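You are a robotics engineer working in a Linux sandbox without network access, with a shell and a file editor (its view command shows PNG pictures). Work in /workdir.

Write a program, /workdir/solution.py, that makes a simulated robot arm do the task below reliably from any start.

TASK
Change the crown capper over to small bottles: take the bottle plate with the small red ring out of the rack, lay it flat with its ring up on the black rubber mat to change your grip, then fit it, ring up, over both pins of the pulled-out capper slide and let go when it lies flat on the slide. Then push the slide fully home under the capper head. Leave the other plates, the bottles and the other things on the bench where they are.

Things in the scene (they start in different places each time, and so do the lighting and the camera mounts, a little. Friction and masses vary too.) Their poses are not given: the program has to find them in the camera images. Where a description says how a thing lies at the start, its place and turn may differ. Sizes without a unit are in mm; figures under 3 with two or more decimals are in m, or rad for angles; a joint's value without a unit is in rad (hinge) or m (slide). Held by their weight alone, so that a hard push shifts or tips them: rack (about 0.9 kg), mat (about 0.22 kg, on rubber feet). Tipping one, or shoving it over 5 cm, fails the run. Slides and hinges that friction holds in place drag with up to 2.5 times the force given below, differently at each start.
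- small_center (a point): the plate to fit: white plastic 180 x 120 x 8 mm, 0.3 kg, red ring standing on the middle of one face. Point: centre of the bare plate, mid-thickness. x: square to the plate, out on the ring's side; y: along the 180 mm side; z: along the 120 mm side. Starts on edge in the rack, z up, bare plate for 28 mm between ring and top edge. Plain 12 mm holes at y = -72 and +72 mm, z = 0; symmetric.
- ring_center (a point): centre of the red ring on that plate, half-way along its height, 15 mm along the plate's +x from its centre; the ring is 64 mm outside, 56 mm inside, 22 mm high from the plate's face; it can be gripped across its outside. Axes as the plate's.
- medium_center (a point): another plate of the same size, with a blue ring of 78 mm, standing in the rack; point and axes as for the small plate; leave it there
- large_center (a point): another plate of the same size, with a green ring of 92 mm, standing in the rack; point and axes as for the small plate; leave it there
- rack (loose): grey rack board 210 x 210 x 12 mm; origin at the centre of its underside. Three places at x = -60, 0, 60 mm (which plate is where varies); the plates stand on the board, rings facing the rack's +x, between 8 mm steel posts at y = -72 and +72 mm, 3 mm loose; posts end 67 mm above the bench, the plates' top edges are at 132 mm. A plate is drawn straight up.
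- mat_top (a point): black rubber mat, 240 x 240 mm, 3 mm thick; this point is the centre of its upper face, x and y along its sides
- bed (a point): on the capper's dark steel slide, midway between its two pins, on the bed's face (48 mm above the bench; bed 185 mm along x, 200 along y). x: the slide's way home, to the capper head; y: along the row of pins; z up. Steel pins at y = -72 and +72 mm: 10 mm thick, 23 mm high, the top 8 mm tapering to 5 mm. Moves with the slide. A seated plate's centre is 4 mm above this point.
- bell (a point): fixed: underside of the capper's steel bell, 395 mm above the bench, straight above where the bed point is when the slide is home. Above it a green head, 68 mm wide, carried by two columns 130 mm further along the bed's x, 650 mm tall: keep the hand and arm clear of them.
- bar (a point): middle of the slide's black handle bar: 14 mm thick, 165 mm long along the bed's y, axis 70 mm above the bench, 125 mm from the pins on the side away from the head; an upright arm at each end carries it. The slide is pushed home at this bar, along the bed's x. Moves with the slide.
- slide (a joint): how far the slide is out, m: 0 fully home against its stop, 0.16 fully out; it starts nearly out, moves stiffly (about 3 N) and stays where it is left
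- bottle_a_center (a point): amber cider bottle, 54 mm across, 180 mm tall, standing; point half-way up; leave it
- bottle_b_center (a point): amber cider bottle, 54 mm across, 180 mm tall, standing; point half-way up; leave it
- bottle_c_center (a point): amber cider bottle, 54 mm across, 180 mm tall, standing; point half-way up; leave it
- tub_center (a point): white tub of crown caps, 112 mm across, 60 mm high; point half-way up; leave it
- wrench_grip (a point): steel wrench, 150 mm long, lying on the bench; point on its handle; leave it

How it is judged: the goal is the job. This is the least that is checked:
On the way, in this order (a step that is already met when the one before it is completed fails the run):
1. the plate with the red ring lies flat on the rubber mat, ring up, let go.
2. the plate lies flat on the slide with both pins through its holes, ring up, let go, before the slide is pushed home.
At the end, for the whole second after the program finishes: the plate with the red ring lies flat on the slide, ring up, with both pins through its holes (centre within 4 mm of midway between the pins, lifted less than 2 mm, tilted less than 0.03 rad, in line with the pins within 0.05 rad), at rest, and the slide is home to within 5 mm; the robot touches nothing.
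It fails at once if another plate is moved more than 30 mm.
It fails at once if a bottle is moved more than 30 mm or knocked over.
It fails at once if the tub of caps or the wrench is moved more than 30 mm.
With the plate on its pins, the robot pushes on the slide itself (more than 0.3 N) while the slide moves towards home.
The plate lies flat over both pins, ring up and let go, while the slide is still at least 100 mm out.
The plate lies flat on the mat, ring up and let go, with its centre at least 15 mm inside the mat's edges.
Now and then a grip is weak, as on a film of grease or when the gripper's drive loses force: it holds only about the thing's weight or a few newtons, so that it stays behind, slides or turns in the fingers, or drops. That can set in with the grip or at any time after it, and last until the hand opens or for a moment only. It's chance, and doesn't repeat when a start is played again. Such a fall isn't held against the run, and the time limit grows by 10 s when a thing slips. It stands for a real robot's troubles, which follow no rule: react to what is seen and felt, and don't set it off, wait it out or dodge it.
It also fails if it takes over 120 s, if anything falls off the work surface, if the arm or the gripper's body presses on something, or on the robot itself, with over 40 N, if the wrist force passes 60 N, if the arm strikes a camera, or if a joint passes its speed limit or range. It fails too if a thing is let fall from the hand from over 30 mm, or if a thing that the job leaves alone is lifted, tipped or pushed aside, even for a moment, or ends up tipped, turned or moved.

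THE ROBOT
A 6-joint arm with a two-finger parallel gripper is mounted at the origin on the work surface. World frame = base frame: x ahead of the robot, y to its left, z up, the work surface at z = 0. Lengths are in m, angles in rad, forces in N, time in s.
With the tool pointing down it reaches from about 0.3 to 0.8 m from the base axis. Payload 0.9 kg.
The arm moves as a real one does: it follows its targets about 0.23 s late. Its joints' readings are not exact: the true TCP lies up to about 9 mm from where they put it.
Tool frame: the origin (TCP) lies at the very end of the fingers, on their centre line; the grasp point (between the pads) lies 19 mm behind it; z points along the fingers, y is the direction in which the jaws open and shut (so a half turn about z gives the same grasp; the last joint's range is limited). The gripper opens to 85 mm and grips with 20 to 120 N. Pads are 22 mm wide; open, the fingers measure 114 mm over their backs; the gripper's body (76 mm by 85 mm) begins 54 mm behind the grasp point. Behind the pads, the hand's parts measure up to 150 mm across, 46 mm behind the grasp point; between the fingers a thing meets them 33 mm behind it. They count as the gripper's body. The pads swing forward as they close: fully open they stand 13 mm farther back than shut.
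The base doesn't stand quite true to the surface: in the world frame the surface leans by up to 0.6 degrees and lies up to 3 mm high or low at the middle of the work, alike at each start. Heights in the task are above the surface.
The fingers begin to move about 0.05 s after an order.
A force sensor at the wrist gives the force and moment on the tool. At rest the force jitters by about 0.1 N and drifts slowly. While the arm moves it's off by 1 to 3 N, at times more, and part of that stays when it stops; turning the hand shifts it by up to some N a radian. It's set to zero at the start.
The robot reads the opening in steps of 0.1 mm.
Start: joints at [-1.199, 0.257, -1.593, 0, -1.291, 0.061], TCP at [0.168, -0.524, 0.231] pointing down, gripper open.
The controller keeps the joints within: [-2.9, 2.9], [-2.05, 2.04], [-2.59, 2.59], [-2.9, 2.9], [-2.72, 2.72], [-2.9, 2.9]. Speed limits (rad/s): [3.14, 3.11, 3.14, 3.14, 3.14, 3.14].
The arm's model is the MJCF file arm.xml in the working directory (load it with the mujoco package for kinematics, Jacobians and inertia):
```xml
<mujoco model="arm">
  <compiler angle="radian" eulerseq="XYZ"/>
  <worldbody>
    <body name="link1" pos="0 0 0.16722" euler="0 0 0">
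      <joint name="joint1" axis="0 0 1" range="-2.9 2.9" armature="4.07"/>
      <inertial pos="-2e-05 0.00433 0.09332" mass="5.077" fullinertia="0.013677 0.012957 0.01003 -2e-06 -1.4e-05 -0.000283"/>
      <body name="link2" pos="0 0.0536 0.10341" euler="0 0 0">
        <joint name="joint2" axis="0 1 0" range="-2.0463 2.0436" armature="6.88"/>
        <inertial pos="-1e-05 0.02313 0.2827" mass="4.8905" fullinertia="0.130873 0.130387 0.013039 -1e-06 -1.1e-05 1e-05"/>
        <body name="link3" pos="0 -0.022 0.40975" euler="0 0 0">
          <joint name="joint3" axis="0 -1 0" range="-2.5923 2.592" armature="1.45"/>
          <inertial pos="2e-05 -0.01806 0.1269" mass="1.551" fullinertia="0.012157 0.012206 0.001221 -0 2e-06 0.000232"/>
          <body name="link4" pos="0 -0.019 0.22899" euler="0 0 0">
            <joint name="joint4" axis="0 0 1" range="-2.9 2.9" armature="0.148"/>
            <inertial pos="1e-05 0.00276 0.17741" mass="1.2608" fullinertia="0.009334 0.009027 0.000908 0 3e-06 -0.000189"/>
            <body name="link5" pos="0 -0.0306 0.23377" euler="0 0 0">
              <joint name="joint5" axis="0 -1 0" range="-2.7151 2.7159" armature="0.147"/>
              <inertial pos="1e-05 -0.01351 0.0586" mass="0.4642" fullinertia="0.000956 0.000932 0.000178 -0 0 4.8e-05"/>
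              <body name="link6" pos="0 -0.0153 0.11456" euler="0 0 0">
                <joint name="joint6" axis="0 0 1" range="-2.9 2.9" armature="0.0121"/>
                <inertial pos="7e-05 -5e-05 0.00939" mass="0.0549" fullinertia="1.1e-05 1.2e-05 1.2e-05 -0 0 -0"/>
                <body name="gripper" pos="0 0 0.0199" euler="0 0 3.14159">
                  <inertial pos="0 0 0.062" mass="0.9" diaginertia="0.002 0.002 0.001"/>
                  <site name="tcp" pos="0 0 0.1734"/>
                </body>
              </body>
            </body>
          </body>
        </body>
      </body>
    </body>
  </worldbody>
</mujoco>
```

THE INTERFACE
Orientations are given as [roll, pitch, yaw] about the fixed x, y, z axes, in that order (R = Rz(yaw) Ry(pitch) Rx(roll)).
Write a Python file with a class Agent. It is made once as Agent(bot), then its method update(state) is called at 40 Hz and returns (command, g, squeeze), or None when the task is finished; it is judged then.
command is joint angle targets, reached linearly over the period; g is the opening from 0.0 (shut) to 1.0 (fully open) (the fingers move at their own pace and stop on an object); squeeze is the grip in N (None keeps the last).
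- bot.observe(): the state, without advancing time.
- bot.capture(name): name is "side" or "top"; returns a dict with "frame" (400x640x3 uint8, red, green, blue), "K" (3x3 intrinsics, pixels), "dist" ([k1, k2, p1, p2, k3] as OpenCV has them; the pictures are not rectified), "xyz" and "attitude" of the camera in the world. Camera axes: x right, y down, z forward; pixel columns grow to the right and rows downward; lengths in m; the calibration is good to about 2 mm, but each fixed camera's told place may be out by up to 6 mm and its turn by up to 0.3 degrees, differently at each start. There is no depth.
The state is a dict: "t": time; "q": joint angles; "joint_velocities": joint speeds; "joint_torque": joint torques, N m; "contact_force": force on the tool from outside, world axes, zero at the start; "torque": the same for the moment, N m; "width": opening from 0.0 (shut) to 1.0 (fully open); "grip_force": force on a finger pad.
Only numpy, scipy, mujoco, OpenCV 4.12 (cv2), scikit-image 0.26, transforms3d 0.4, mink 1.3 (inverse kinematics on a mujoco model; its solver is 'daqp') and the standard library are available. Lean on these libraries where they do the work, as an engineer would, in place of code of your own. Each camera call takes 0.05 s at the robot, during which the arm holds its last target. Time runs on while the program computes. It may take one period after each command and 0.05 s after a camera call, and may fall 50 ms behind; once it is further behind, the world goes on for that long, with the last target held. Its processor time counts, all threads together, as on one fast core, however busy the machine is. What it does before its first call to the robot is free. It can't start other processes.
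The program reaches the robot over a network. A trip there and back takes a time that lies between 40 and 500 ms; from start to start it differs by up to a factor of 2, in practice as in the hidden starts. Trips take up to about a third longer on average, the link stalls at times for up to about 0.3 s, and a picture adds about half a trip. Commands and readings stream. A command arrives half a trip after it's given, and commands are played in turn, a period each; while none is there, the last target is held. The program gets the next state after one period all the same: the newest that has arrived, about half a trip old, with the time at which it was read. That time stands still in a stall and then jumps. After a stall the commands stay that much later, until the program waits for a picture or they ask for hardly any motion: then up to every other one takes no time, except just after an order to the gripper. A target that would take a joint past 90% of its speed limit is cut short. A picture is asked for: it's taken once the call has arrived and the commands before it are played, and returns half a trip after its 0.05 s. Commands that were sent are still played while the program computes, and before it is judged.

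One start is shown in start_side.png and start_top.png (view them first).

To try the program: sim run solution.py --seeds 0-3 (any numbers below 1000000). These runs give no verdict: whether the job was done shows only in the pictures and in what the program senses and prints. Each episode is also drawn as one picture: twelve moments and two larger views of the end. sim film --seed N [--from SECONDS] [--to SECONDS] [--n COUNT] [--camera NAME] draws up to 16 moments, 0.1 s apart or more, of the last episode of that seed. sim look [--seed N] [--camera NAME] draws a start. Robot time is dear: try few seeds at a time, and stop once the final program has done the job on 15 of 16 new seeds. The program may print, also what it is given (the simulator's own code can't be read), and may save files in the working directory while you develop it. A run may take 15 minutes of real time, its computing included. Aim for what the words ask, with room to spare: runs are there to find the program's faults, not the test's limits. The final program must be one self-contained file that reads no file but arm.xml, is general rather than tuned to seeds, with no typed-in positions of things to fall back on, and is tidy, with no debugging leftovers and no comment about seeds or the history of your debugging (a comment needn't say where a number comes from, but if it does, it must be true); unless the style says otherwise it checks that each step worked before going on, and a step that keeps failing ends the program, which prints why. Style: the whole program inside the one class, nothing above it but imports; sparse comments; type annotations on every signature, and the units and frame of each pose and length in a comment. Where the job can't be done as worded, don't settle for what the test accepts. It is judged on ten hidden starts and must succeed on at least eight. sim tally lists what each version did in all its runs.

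View /workdir/start_side.png

View /workdir/start_top.png

```bash
cd /workdir; ls -la; sim --help; sim run --help; sim look --help; sim film --help; nproc; python --version
```

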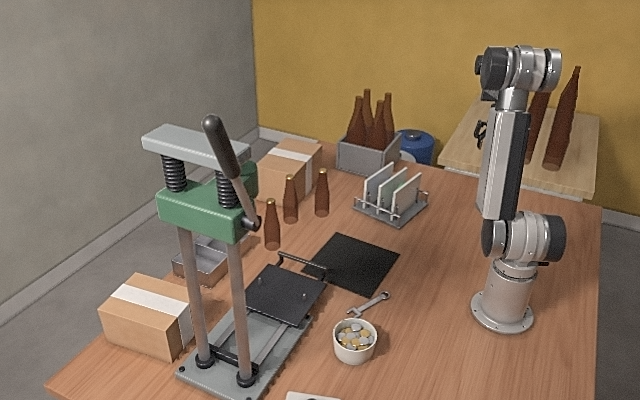

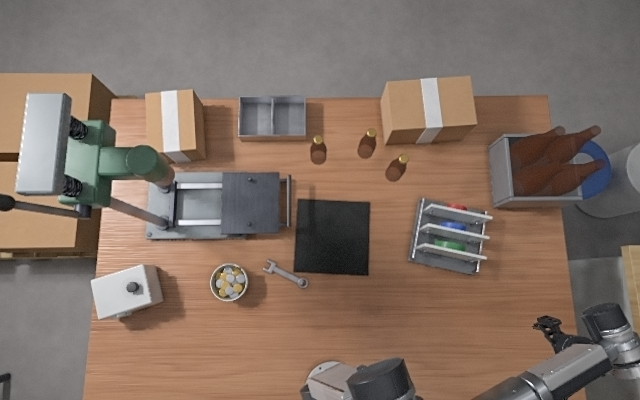

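```text
total 724
drwxr-xr-x  3 agent agent   4096 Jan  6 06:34 .
drwxr-xr-x 23 root  root    4096 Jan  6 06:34 ..
-rw-r--r--  1 agent agent   2078 Jan  1  1970 arm.xml
drwxr-xr-x  2 agent agent   4096 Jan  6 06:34 pics
-rw-r--r--  1 agent agent 394599 Jan  1  1970 start_side.png
-rw-r--r--  1 agent agent 327446 Jan  1  1970 start_top.png
usage: sim [-h] {run,look,film,tally} ...

positional arguments:
  {run,look,film,tally}

options:
  -h, --help            show this help message and exit
usage: sim run [-h] [--seeds SEEDS] [--film] program

positional arguments:
  program

options:
  -h, --help     show this help message and exit
  --seeds SEEDS
  --film
usage: sim look [-h] [--seed SEED] [--camera CAMERA]

options:
  -h, --help       show this help message and exit
  --seed SEED
  --camera CAMERA
usage: sim film [-h] [--seed SEED] [--from START] [--to STOP] [--n N]
                [--camera CAMERA]

options:
  -h, --help       show this help message and exit
  --seed SEED
  --from START
  --to STOP
  --n N
  --camera CAMERA
4
Python 3.13.15
```

```bash
cd /workdir; for s in 1 2 3; do sim look --seed $s; done; sim look --seed 1 --camera top; ls -la pics; sim tally
```

```text
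picture: /workdir/pics/look_1.png
picture: /workdir/pics/look_2.png
picture: /workdir/pics/look_3.png
picture: /workdir/pics/look_4.png
total 1492
drwxr-xr-x 2 agent agent   4096 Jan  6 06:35 .
drwxr-xr-x 3 agent agent   4096 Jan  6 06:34 ..
-rw-r--r-- 1 agent agent 413769 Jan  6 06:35 look_1.png
-rw-r--r-- 1 agent agent 383366 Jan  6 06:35 look_2.png
-rw-r--r-- 1 agent agent 381823 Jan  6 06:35 look_3.png
-rw-r--r-- 1 agent agent 330208 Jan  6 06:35 look_4.png
no runs yet
```

```bash
cd /workdir; mkdir -p d; for s in 0 1 2 3 4 5 6 7 8 9 10 11; do for c in top side; do p=$(sim look --seed $s --camera $c | awk '{print $2}'); cp $p d/look_${c}_$s.png; done; done
python -c "
import cv2,numpy as np
for c in ['top','side']:
  for k in range(2):
    im=[cv2.imread(f'd/look_{c}_{s}.png') for s in range(6*k,6*k+6)]
    print(im[0].shape)
    cv2.imwrite(f'd/m_{c}{k}.png',np.vstack([np.hstack(im[i:i+2]) for i in (0,2,4)]))
"
```

View /workdir/d/m_top0.png

View /workdir/d/m_top1.png

View /workdir/d/m_side0.png

```text
(400, 640, 3)
(400, 640, 3)
(400, 640, 3)
(400, 640, 3)
```

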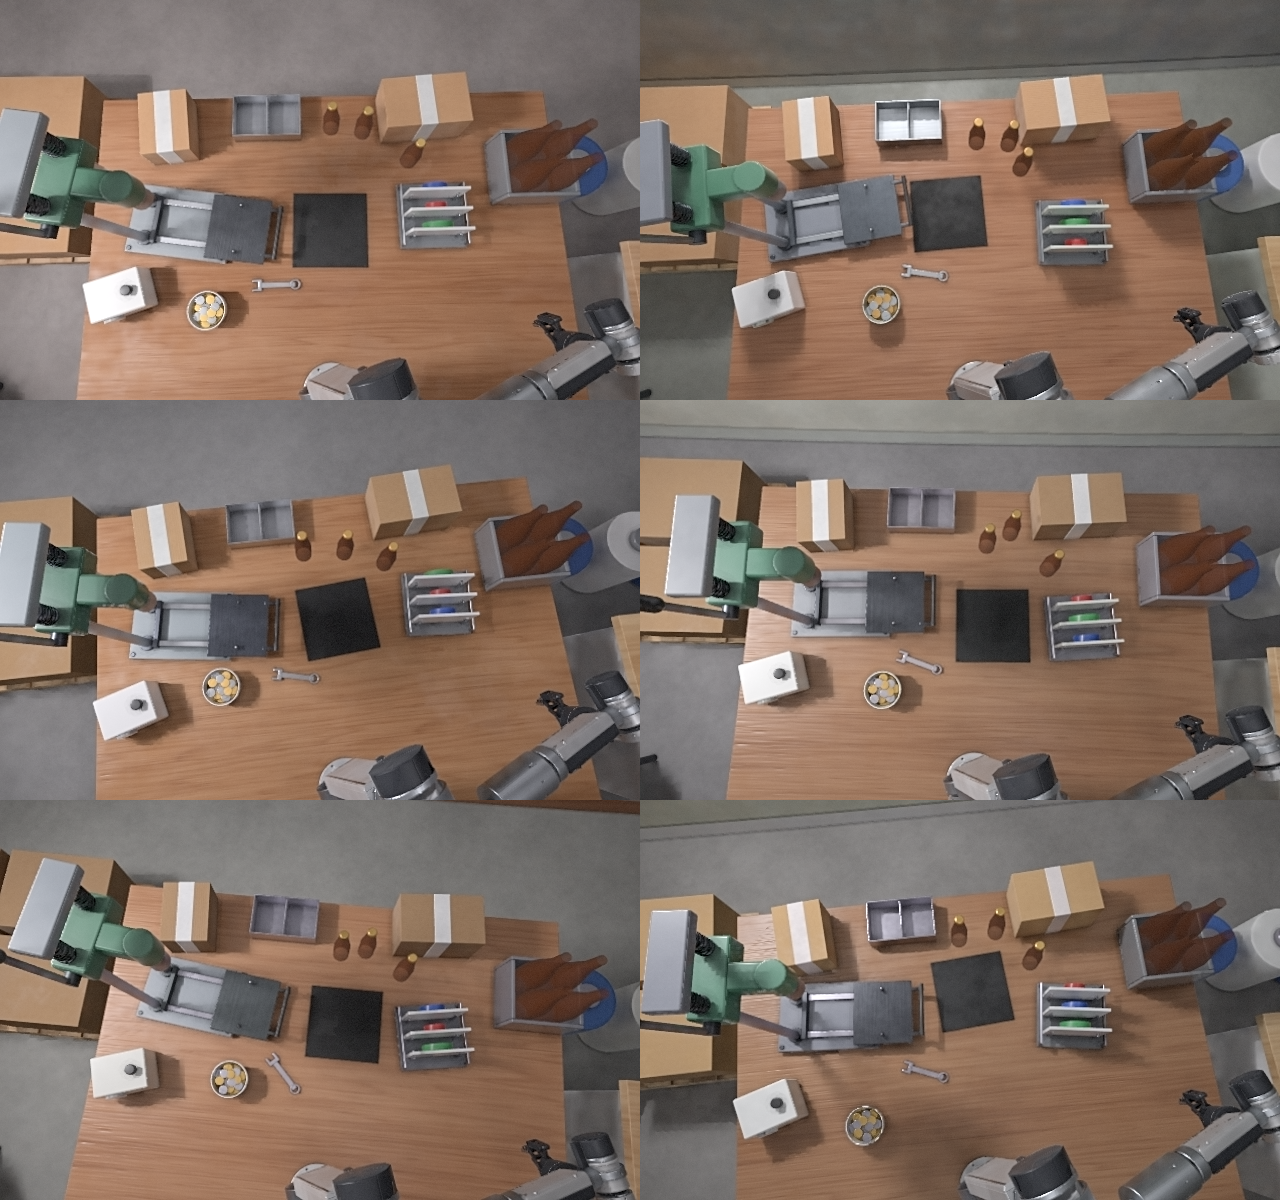

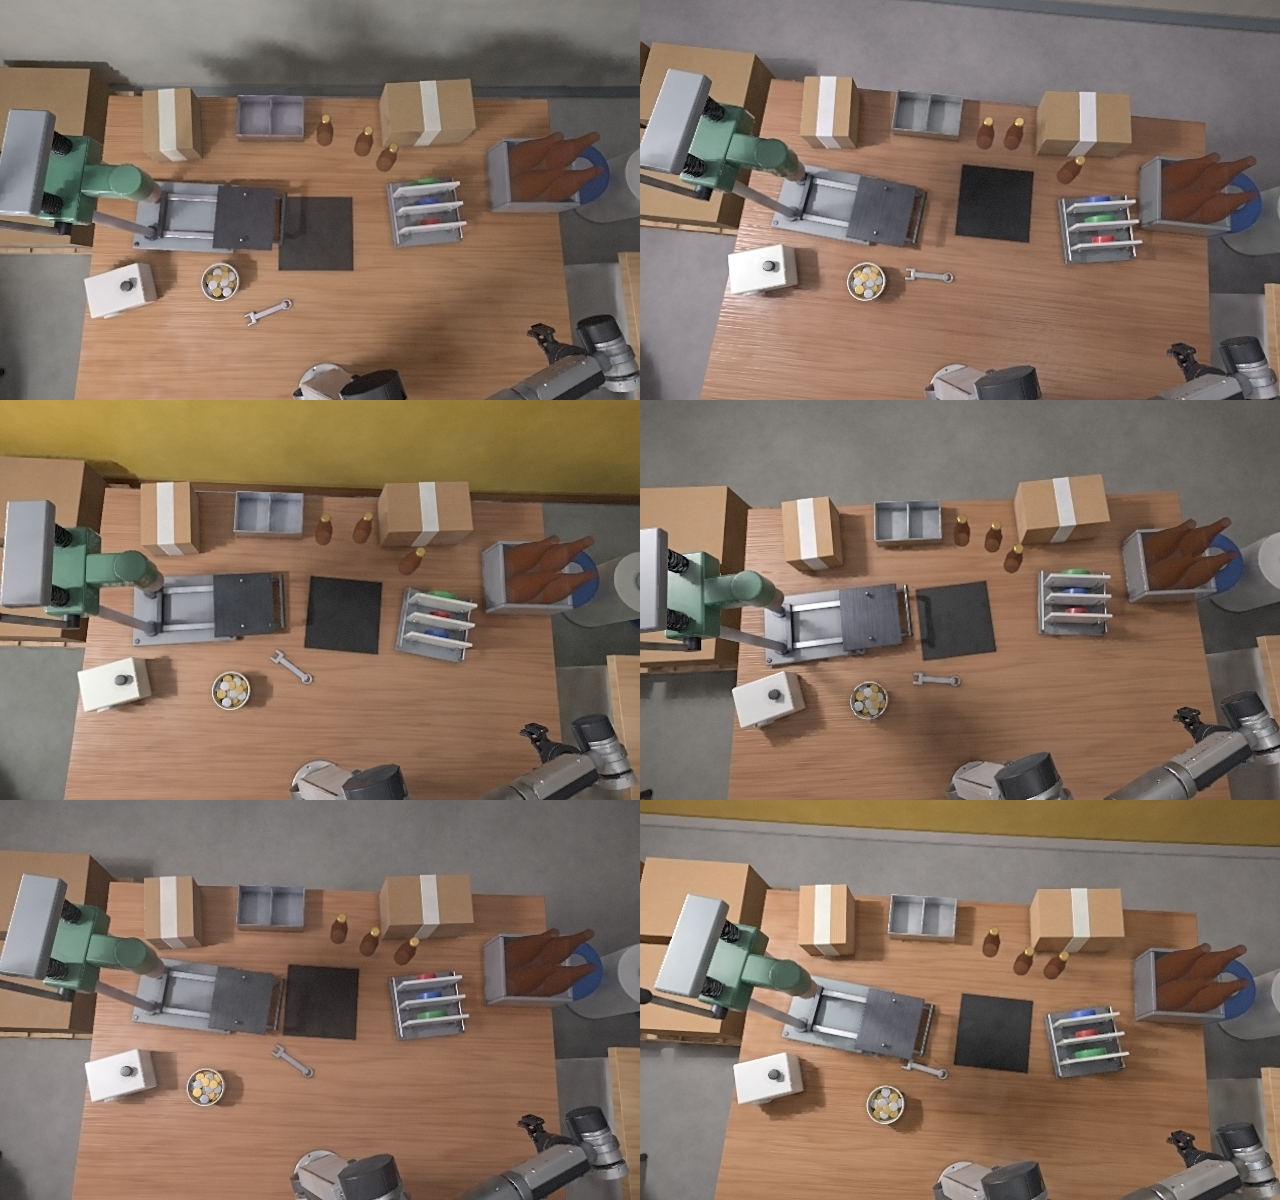

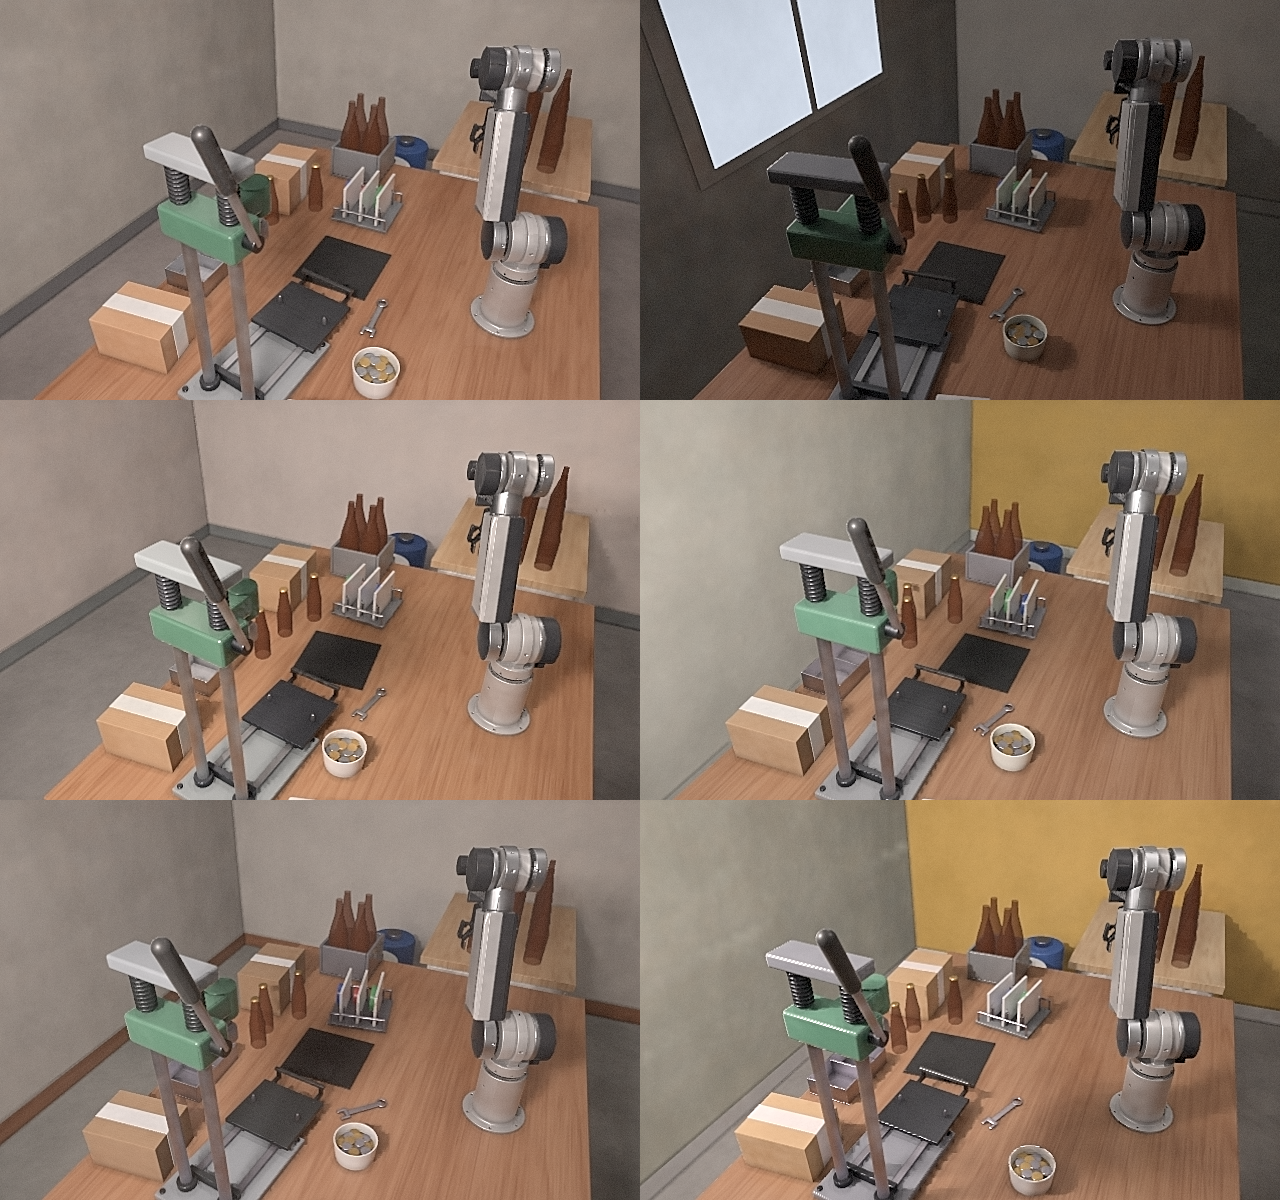

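```bash
cd /workdir; cat > grab.py <<'E'
import numpy as np, pickle, time, os, glob
class Agent:
    def __init__(s,bot):
        s.bot=bot
    def update(s,st):
        d={}
        t0=s.bot.observe()['t']
        for n in ('top','side'):
            d[n]=[s.bot.capture(n) for _ in range(2)]
        print(t0,s.bot.observe()['t'])
        k=len(glob.glob('d/grab_*.pkl'))
        pickle.dump(d,open(f'd/grab_{k}.pkl','wb'))
        for n in d:
            c=d[n][0]; print(k,n,np.round(c['xyz'],3),np.round(c['attitude'],3),np.round(np.array(c['K']).ravel(),1),np.round(c['dist'],4))
        if k==0: print(st)
        return None
E
time sim run grab.py --seeds 0-3; ls d
```

```text
seed 0: ran (2.78 s)
  peaks (forces smoothed over 0.04 s; joint_speed as a share of its limit): {'wrist_N': 0.07, 'joint_speed': 0.0}
  printed:
    0.0 1.3667
    1 top [0.314 0.047 1.352] [-2.939 -0.004 -1.597] [422.    0.  315.9   0.  422.  199.    0.    0.    1. ] [0.034 0.    0.    0.    0.   ]
    1 side [0.045 1.154 1.008] [-2.139 -0.022 -2.707] [501.1   0.  321.    0.  501.1 205.2   0.    0.    1. ] [0.0187 0.     0.     0.     0.    ]
seed 1: ran (3.5 s)
  peaks (forces smoothed over 0.04 s; joint_speed as a share of its limit): {'wrist_N': 0.07, 'joint_speed': 0.0}
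  printed:
    0.0 2.0
    2 top [0.296 0.057 1.373] [-2.931  0.004 -1.611] [422.    0.  315.9   0.  422.  199.    0.    0.    1. ] [0.034 0.    0.    0.    0.   ]
    2 side [0.045 1.169 1.023] [-2.145  0.013 -2.733] [501.1   0.  321.    0.  501.1 205.2   0.    0.    1. ] [0.0187 0.     0.     0.     0.    ]
seed 2: ran (3.23 s)
  peaks (forces smoothed over 0.04 s; joint_speed as a share of its limit): {'wrist_N': 0.07, 'joint_speed': 0.0}
  printed:
    0.0 1.7917
    3 top [0.308 0.074 1.378] [-2.933 -0.009 -1.677] [422.    0.  315.9   0.  422.  199.    0.    0.    1. ] [0.034 0.    0.    0.    0.   ]
    3 side [0.041 1.173 1.044] [-2.147 -0.009 -2.708] [501.1   0.  321.    0.  501.1 205.2   0.    0.    1. ] [0.0187 0.     0.     0.     0.    ]
seed 3: ran (2.89 s)
  peaks (forces smoothed over 0.04 s; joint_speed as a share of its limit): {'wrist_N': 0.07, 'joint_speed': 0.0}
  printed:
    0.0 1.475
    0 top [0.321 0.058 1.379] [-2.966  0.    -1.548] [422.    0.  315.9   0.  422.  199.    0.    0.    1. ] [0.034 0.    0.    0.    0.   ]
    0 side [0.025 1.178 1.009] [-2.115 -0.016 -2.717] [501.1   0.  321.    0.  501.1 205.2   0.    0.    1. ] [0.0187 0.     0.     0.     0.    ]
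    {'t': 0.0, 'q': array([-1.19940285e+00,  2.57659867e-01, -1.59395054e+00,  6.65194000e-05,
           -1.29109210e+00,  6.05997748e-02]), 'joint_velocities': array([-0.00107461,  0.00134541,  0.00030156,  0.00142014, -0.00099219,
           -0.00131368]), 'joint_torque': array([ 1.34745350e-01, -2.65229817e+01,  1.66420092e+01, -5.51913107e-01,
           -2.77814447e-02, -1.58020208e-03]), 'contact_force': array([0., 0., 0.]), 'torque': array([-0.00399091,  0.00062509,  0.00304237]), 'grip_force': 0.0, 'width': 1.0000819672131147}
4 run
grab_0.pkl
grab_1.pkl
grab_2.pkl
grab_3.pkl
look_side_0.png
look_side_1.png
look_side_10.png
look_side_11.png
look_side_2.png
look_side_3.png
look_side_4.png
look_side_5.png
look_side_6.png
look_side_7.png
look_side_8.png
look_side_9.png
look_top_0.png
look_top_1.png
look_top_10.png
look_top_11.png
look_top_2.png
look_top_3.png
look_top_4.png
look_top_5.png
look_top_6.png
look_top_7.png
look_top_8.png
look_top_9.png
m_side0.png
m_side1.png
m_top0.png
m_top1.png

real	0m6.833s
user	0m0.035s
sys	0m0.018s
```

```bash
cd /workdir; cat > cam.py <<'E'
import numpy as np, cv2, pickle
from scipy.spatial.transform import Rotation as Rot
def proj(c,P):
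    P=np.asarray(P,float); sh=P.shape[:-1]
    R=Rot.from_euler('xyz',c['attitude']).as_matrix()
    p=(P.reshape(-1,3)-np.array(c['xyz']))@R
    u=p[:,:2]/p[:,2:]; r2=(u**2).sum(1,keepdims=True); u=u*(1+c['dist'][0]*r2)
    K=np.array(c['K']); return (u*[K[0,0],K[1,1]]+K[:2,2]).reshape(*sh,2)
def ortho(c,z,x0,x1,y0,y1,res):
    X,Y=np.meshgrid(np.arange(x1,x0,-res),np.arange(y1,y0,-res),indexing='ij')
    uv=proj(c,np.stack([X,Y,0*X+z],-1)).astype(np.float32)
    return cv2.remap(c['frame'],uv[...,0],uv[...,1],cv2.INTER_CUBIC)
E
python -c "
from cam import *
rows=[]
for k in range(4):
  d=pickle.load(open(f'd/grab_{k}.pkl','rb'))
  print(np.std(d['top'][0]['frame'].astype(float)-d['top'][1]['frame']))
  rows.append(np.hstack([ortho(d['top'][0],0.0,.2,.9,-.6,.7,.002),ortho(d['side'][0],0.0,.2,.9,-.6,.7,.002)]))
im=np.vstack(rows)[...,::-1].copy()
cv2.imwrite('d/o.png',im)
d=pickle.load(open('d/grab_1.pkl','rb'))
a=cv2.resize(d['top'][0]['frame'][170:280,190:490],None,fx=5,fy=5,interpolation=cv2.INTER_CUBIC)
b=cv2.resize(d['side'][0]['frame'][150:370,180:480],None,fx=5,fy=5,interpolation=cv2.INTER_CUBIC)
cv2.imwrite('d/z.png',np.vstack([a,b])[...,::-1])
"
```

View /workdir/d/o.png

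View /workdir/d/z.png

```text
2.3243758371339163
2.2421630440796156
2.406646500711675
2.3607794409054437
```

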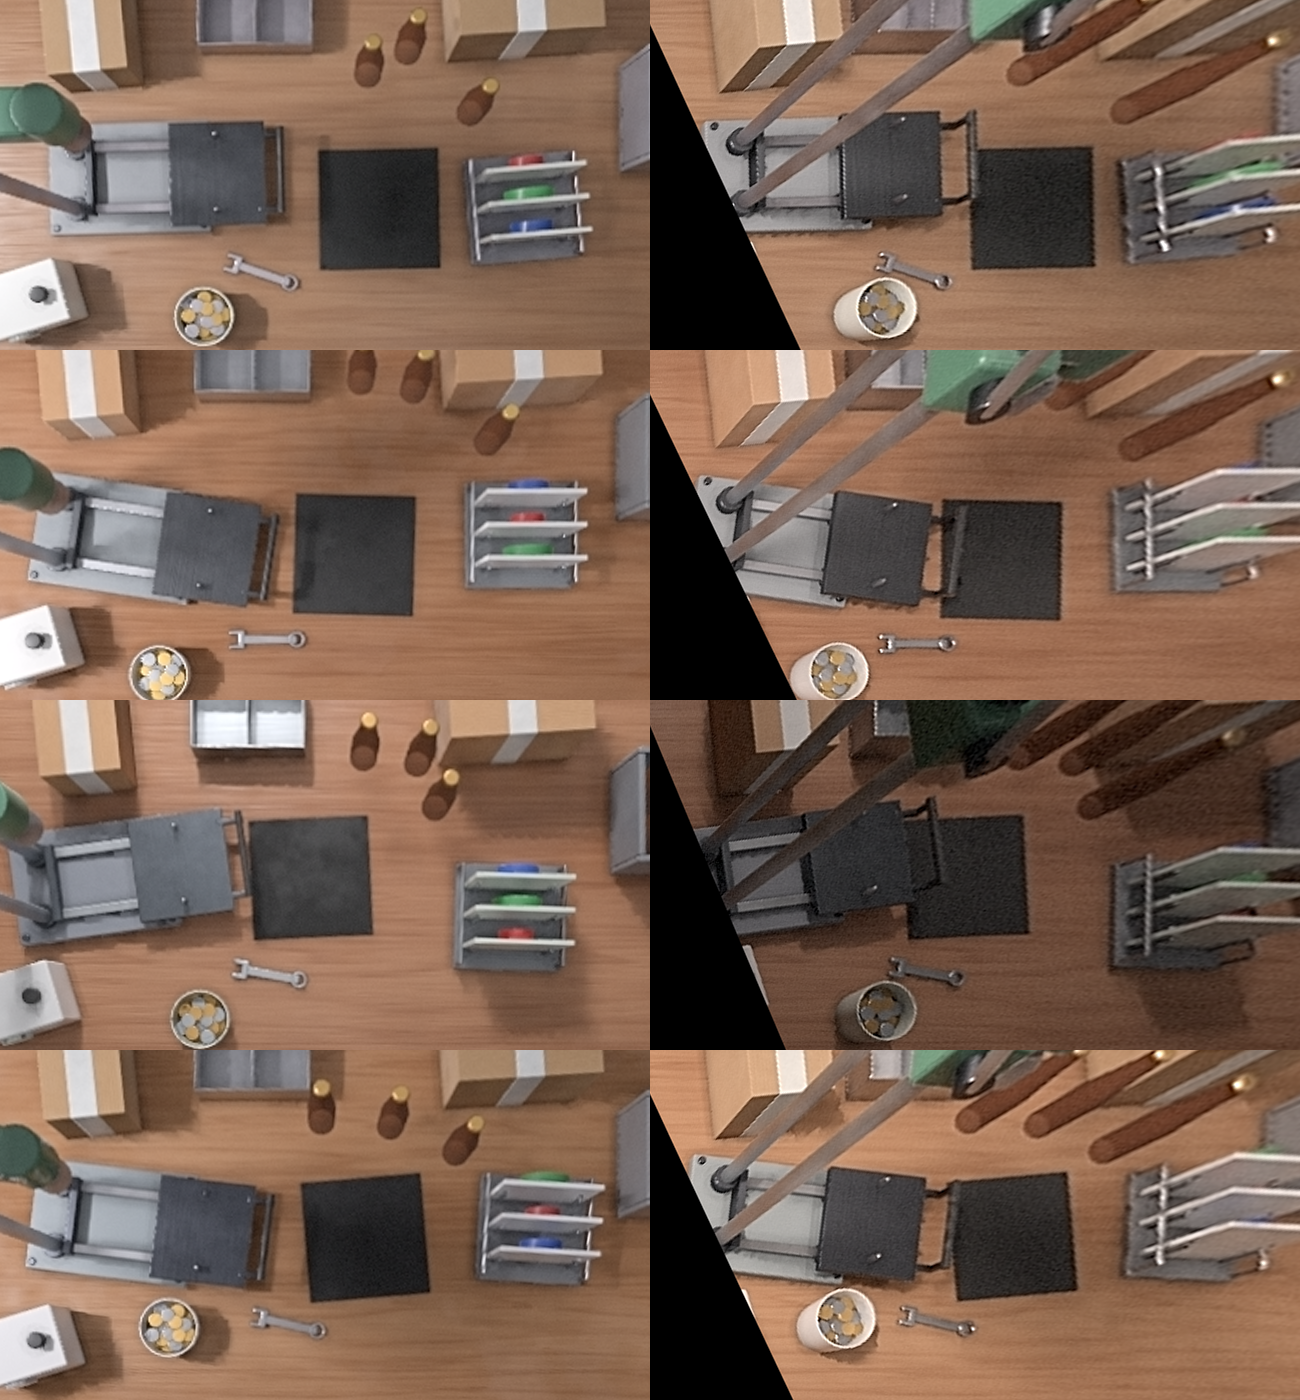

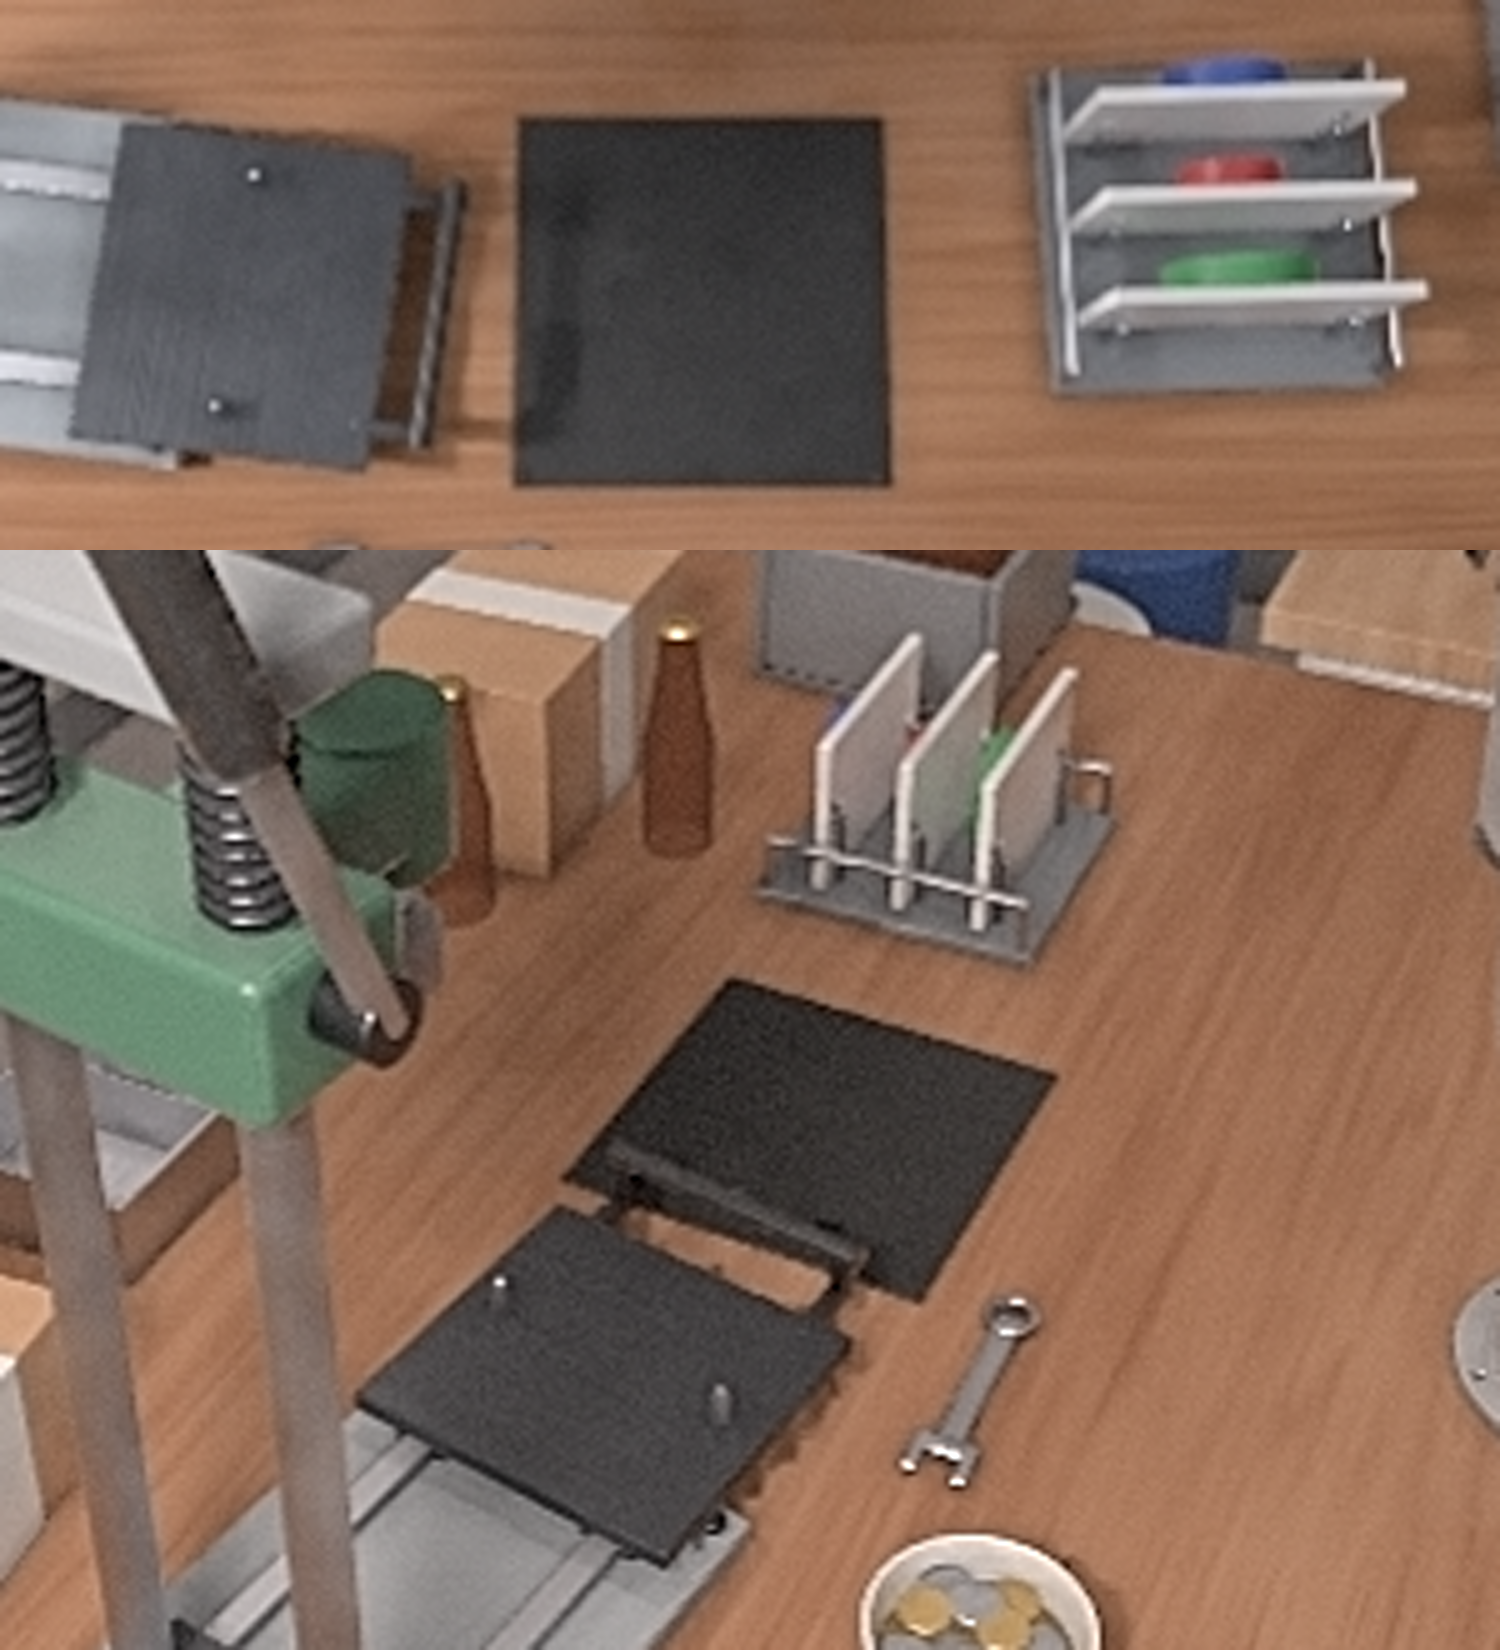

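```bash
cd /workdir; rm d/grab_*; cat > grab.py <<'E'
import numpy as np, pickle
class Agent:
    def __init__(s,bot):
        s.bot=bot
    def update(s,st):
        d={n:s.bot.capture(n) for n in ('top','side')}
        k='%d'%(abs(d['top']['xyz'][0]*1e7)%1e5)
        pickle.dump(d,open(f'd/start_{k}.pkl','wb')); print(k)
E
sim run grab.py --seeds 0-23 | grep -v -e peaks -e printed | paste - - | tee d/ids.txt
cat > exp1.py <<'E'
import numpy as np, pickle, mujoco, mink
from scipy.spatial.transform import Rotation as Rot
def down(yaw): # jaw axis at yaw
    y=np.array([np.cos(yaw),np.sin(yaw),0]); z=np.array([0,0,-1.]); return np.stack([np.cross(y,z),y,z],1)
class Agent:
    def __init__(s,bot):
        s.bot=bot; s.m=mujoco.MjModel.from_xml_path('arm.xml'); s.c=mink.Configuration(s.m)
        s.task=mink.FrameTask('tcp','site',1,.3); s.g=1; s.gen=s.run(); s.log=[]; s.pics=[]
    def fk(s,q):
        s.c.update(q); T=s.c.get_transform_frame_to_world('tcp','site').as_matrix(); return T[:3,3].copy(),T[:3,:3].copy()
    def ik(s,p,R,q):
        s.c.update(q); s.task.set_target(mink.SE3.from_rotation_and_translation(mink.SO3.from_matrix(R),np.array(p,float)))
        for i in range(4): s.c.integrate_inplace(mink.solve_ik(s.c,[s.task],1,'daqp',damping=1e-6),1)
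        return s.c.q.copy()
    def move(s,p,R,T):
        p0,R0=s.fk(s.q); rv=Rot.from_matrix(R@R0.T).as_rotvec(); n=int(T*40)
        for i in range(1,n+1):
            u=i/n; u=u*u*(3-2*u)
            s.q=s.ik(p0+u*(np.array(p)-p0),Rot.from_rotvec(u*rv).as_matrix()@R0,s.q); yield
    def wait(s,T):
        for i in range(int(T*40)): yield
    def snap(s):
        yield from s.wait(.7)
        d={n:s.bot.capture(n) for n in ('top','side')}; yield
        d['q']=s.st['q']; d['w']=s.st['width']; d['qc']=s.q; s.pics.append(d)
    def run(s):
        s.q=np.array(s.st['q']); print(s.fk(s.q))
        yield from s.snap()
        R=down(0)
        yield from s.move([.45,-.35,.22],R,2)
        yield from s.snap()
        s.g=0
        yield from s.wait(.5)
        yield from s.snap()
        s.g=1
        yield from s.move([.5,.0,.2],R,1.5)
        yield from s.move([.5,.0,.06],R,1)
        yield from s.snap()
        yield from s.move([.5,.0,.2],R,1)
        yield from s.move([.5,.25,.13],R,1.5)
        yield from s.snap()
        s.g=0
        yield from s.move([.36,-.1,.15],R,1.5)
        yield from s.move([.36,-.1,.02],R,1.2)
        yield from s.snap()
        f0=s.st['contact_force'][2]; z=.02
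        while s.st['contact_force'][2]-f0<4 and z>-.02:
            z-=.004/40; s.q=s.ik([.36,-.1,z],R,s.q); yield
        yield from s.wait(1.5)
        print('z',z,s.fk(s.st['q'])[0],s.st['contact_force'])
        yield from s.move([.36,-.1,.03],R,1)
        yield from s.wait(1)
        k='%d'%(abs(s.pics[0]['top']['xyz'][0]*1e7)%1e5)
        pickle.dump((s.pics,s.log),open(f'd/exp1_{k}.pkl','wb')); print(k)
    def update(s,st):
        s.st=st
        try: next(s.gen)
        except StopIteration: return None
        s.log.append(np.r_[st['t'],s.fk(s.q)[0],s.fk(st['q'])[0],st['contact_force'],st['torque'],st['width'],s.g])
        return s.q,s.g,40
E
sim run exp1.py --seeds 0-2
```

```text
seed 0: ran (2.03 s)	    39161
seed 1: ran (2.42 s)	    64924
seed 2: ran (2.23 s)	    79423
seed 3: ran (2.07 s)	    9757
seed 4: ran (2.13 s)	    75619
seed 5: ran (2.46 s)	    64105
seed 6: ran (2.35 s)	    35867
seed 7: ran (1.98 s)	    32263
seed 8: ran (2.28 s)	    84288
seed 9: ran (2.01 s)	    68766
seed 10: ran (2.16 s)	    33392
seed 11: ran (2.13 s)	    34954
seed 12: ran (2.27 s)	    60535
seed 13: ran (2.05 s)	    8055
seed 14: ran (2.06 s)	    76371
seed 15: ran (2.16 s)	    39317
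seed 16: ran (2.4 s)	    74108
seed 17: ran (2.24 s)	    44656
seed 18: ran (2.05 s)	    71595
seed 19: ran (2.41 s)	    613
seed 20: ran (2.42 s)	    88903
seed 21: ran (1.99 s)	    82920
seed 22: ran (2.26 s)	    9059
seed 23: ran (2.23 s)	    92894
24 run	
seed 0: ran (28.57 s)
  peaks (forces smoothed over 0.04 s; joint_speed as a share of its limit): {'wrist_N': 48.01, 'joint_speed': 0.49}
  printed:
    (array([ 0.16811965, -0.52337278,  0.2307451 ]), array([[ 3.05800584e-01, -9.52095523e-01, -3.42142944e-04],
           [-9.52094938e-01, -3.05800776e-01,  1.05580854e-03],
           [-1.10985816e-03,  2.88569833e-06, -9.99999384e-01]]))
    z 0.0021000000000000667 [ 0.36008013 -0.10008123  0.00431911] [-11.47982956  -8.00829043  47.05397673]
    39161
seed 1: ran (31.07 s)
  peaks (forces smoothed over 0.04 s; joint_speed as a share of its limit): {'wrist_N': 55.53, 'joint_speed': 0.5}
  printed:
    (array([ 0.16811976, -0.52337159,  0.23074286]), array([[ 3.05797867e-01, -9.52096395e-01, -3.45533514e-04],
           [-9.52095806e-01, -3.05798062e-01,  1.05902004e-03],
           [-1.11395264e-03,  5.13494049e-06, -9.99999380e-01]]))
    z 0.0017000000000000667 [ 0.36009551 -0.10008606  0.0042872 ] [-11.64147389  13.03646439  54.65870703]
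    64924
seed 2: ran (29.9 s)
  peaks (forces smoothed over 0.04 s; joint_speed as a share of its limit): {'wrist_N': 47.98, 'joint_speed': 0.5}
  printed:
    (array([ 0.16812169, -0.52337079,  0.23074333]), array([[ 3.05798450e-01, -9.52096208e-01, -3.44216393e-04],
           [-9.52095617e-01, -3.05798644e-01,  1.06060337e-03],
           [-1.11505735e-03,  3.39605207e-06, -9.99999378e-01]]))
    z 0.0021000000000000667 [ 0.3600821  -0.1000822   0.00431962] [-9.13682395  5.72140146 47.33791779]
    79423
seed 0 drawn, picture: /workdir/pics/film_31_0.png
seed 1 drawn, picture: /workdir/pics/film_31_1.png
seed 2 drawn, picture: /workdir/pics/film_31_2.png
3 run
```

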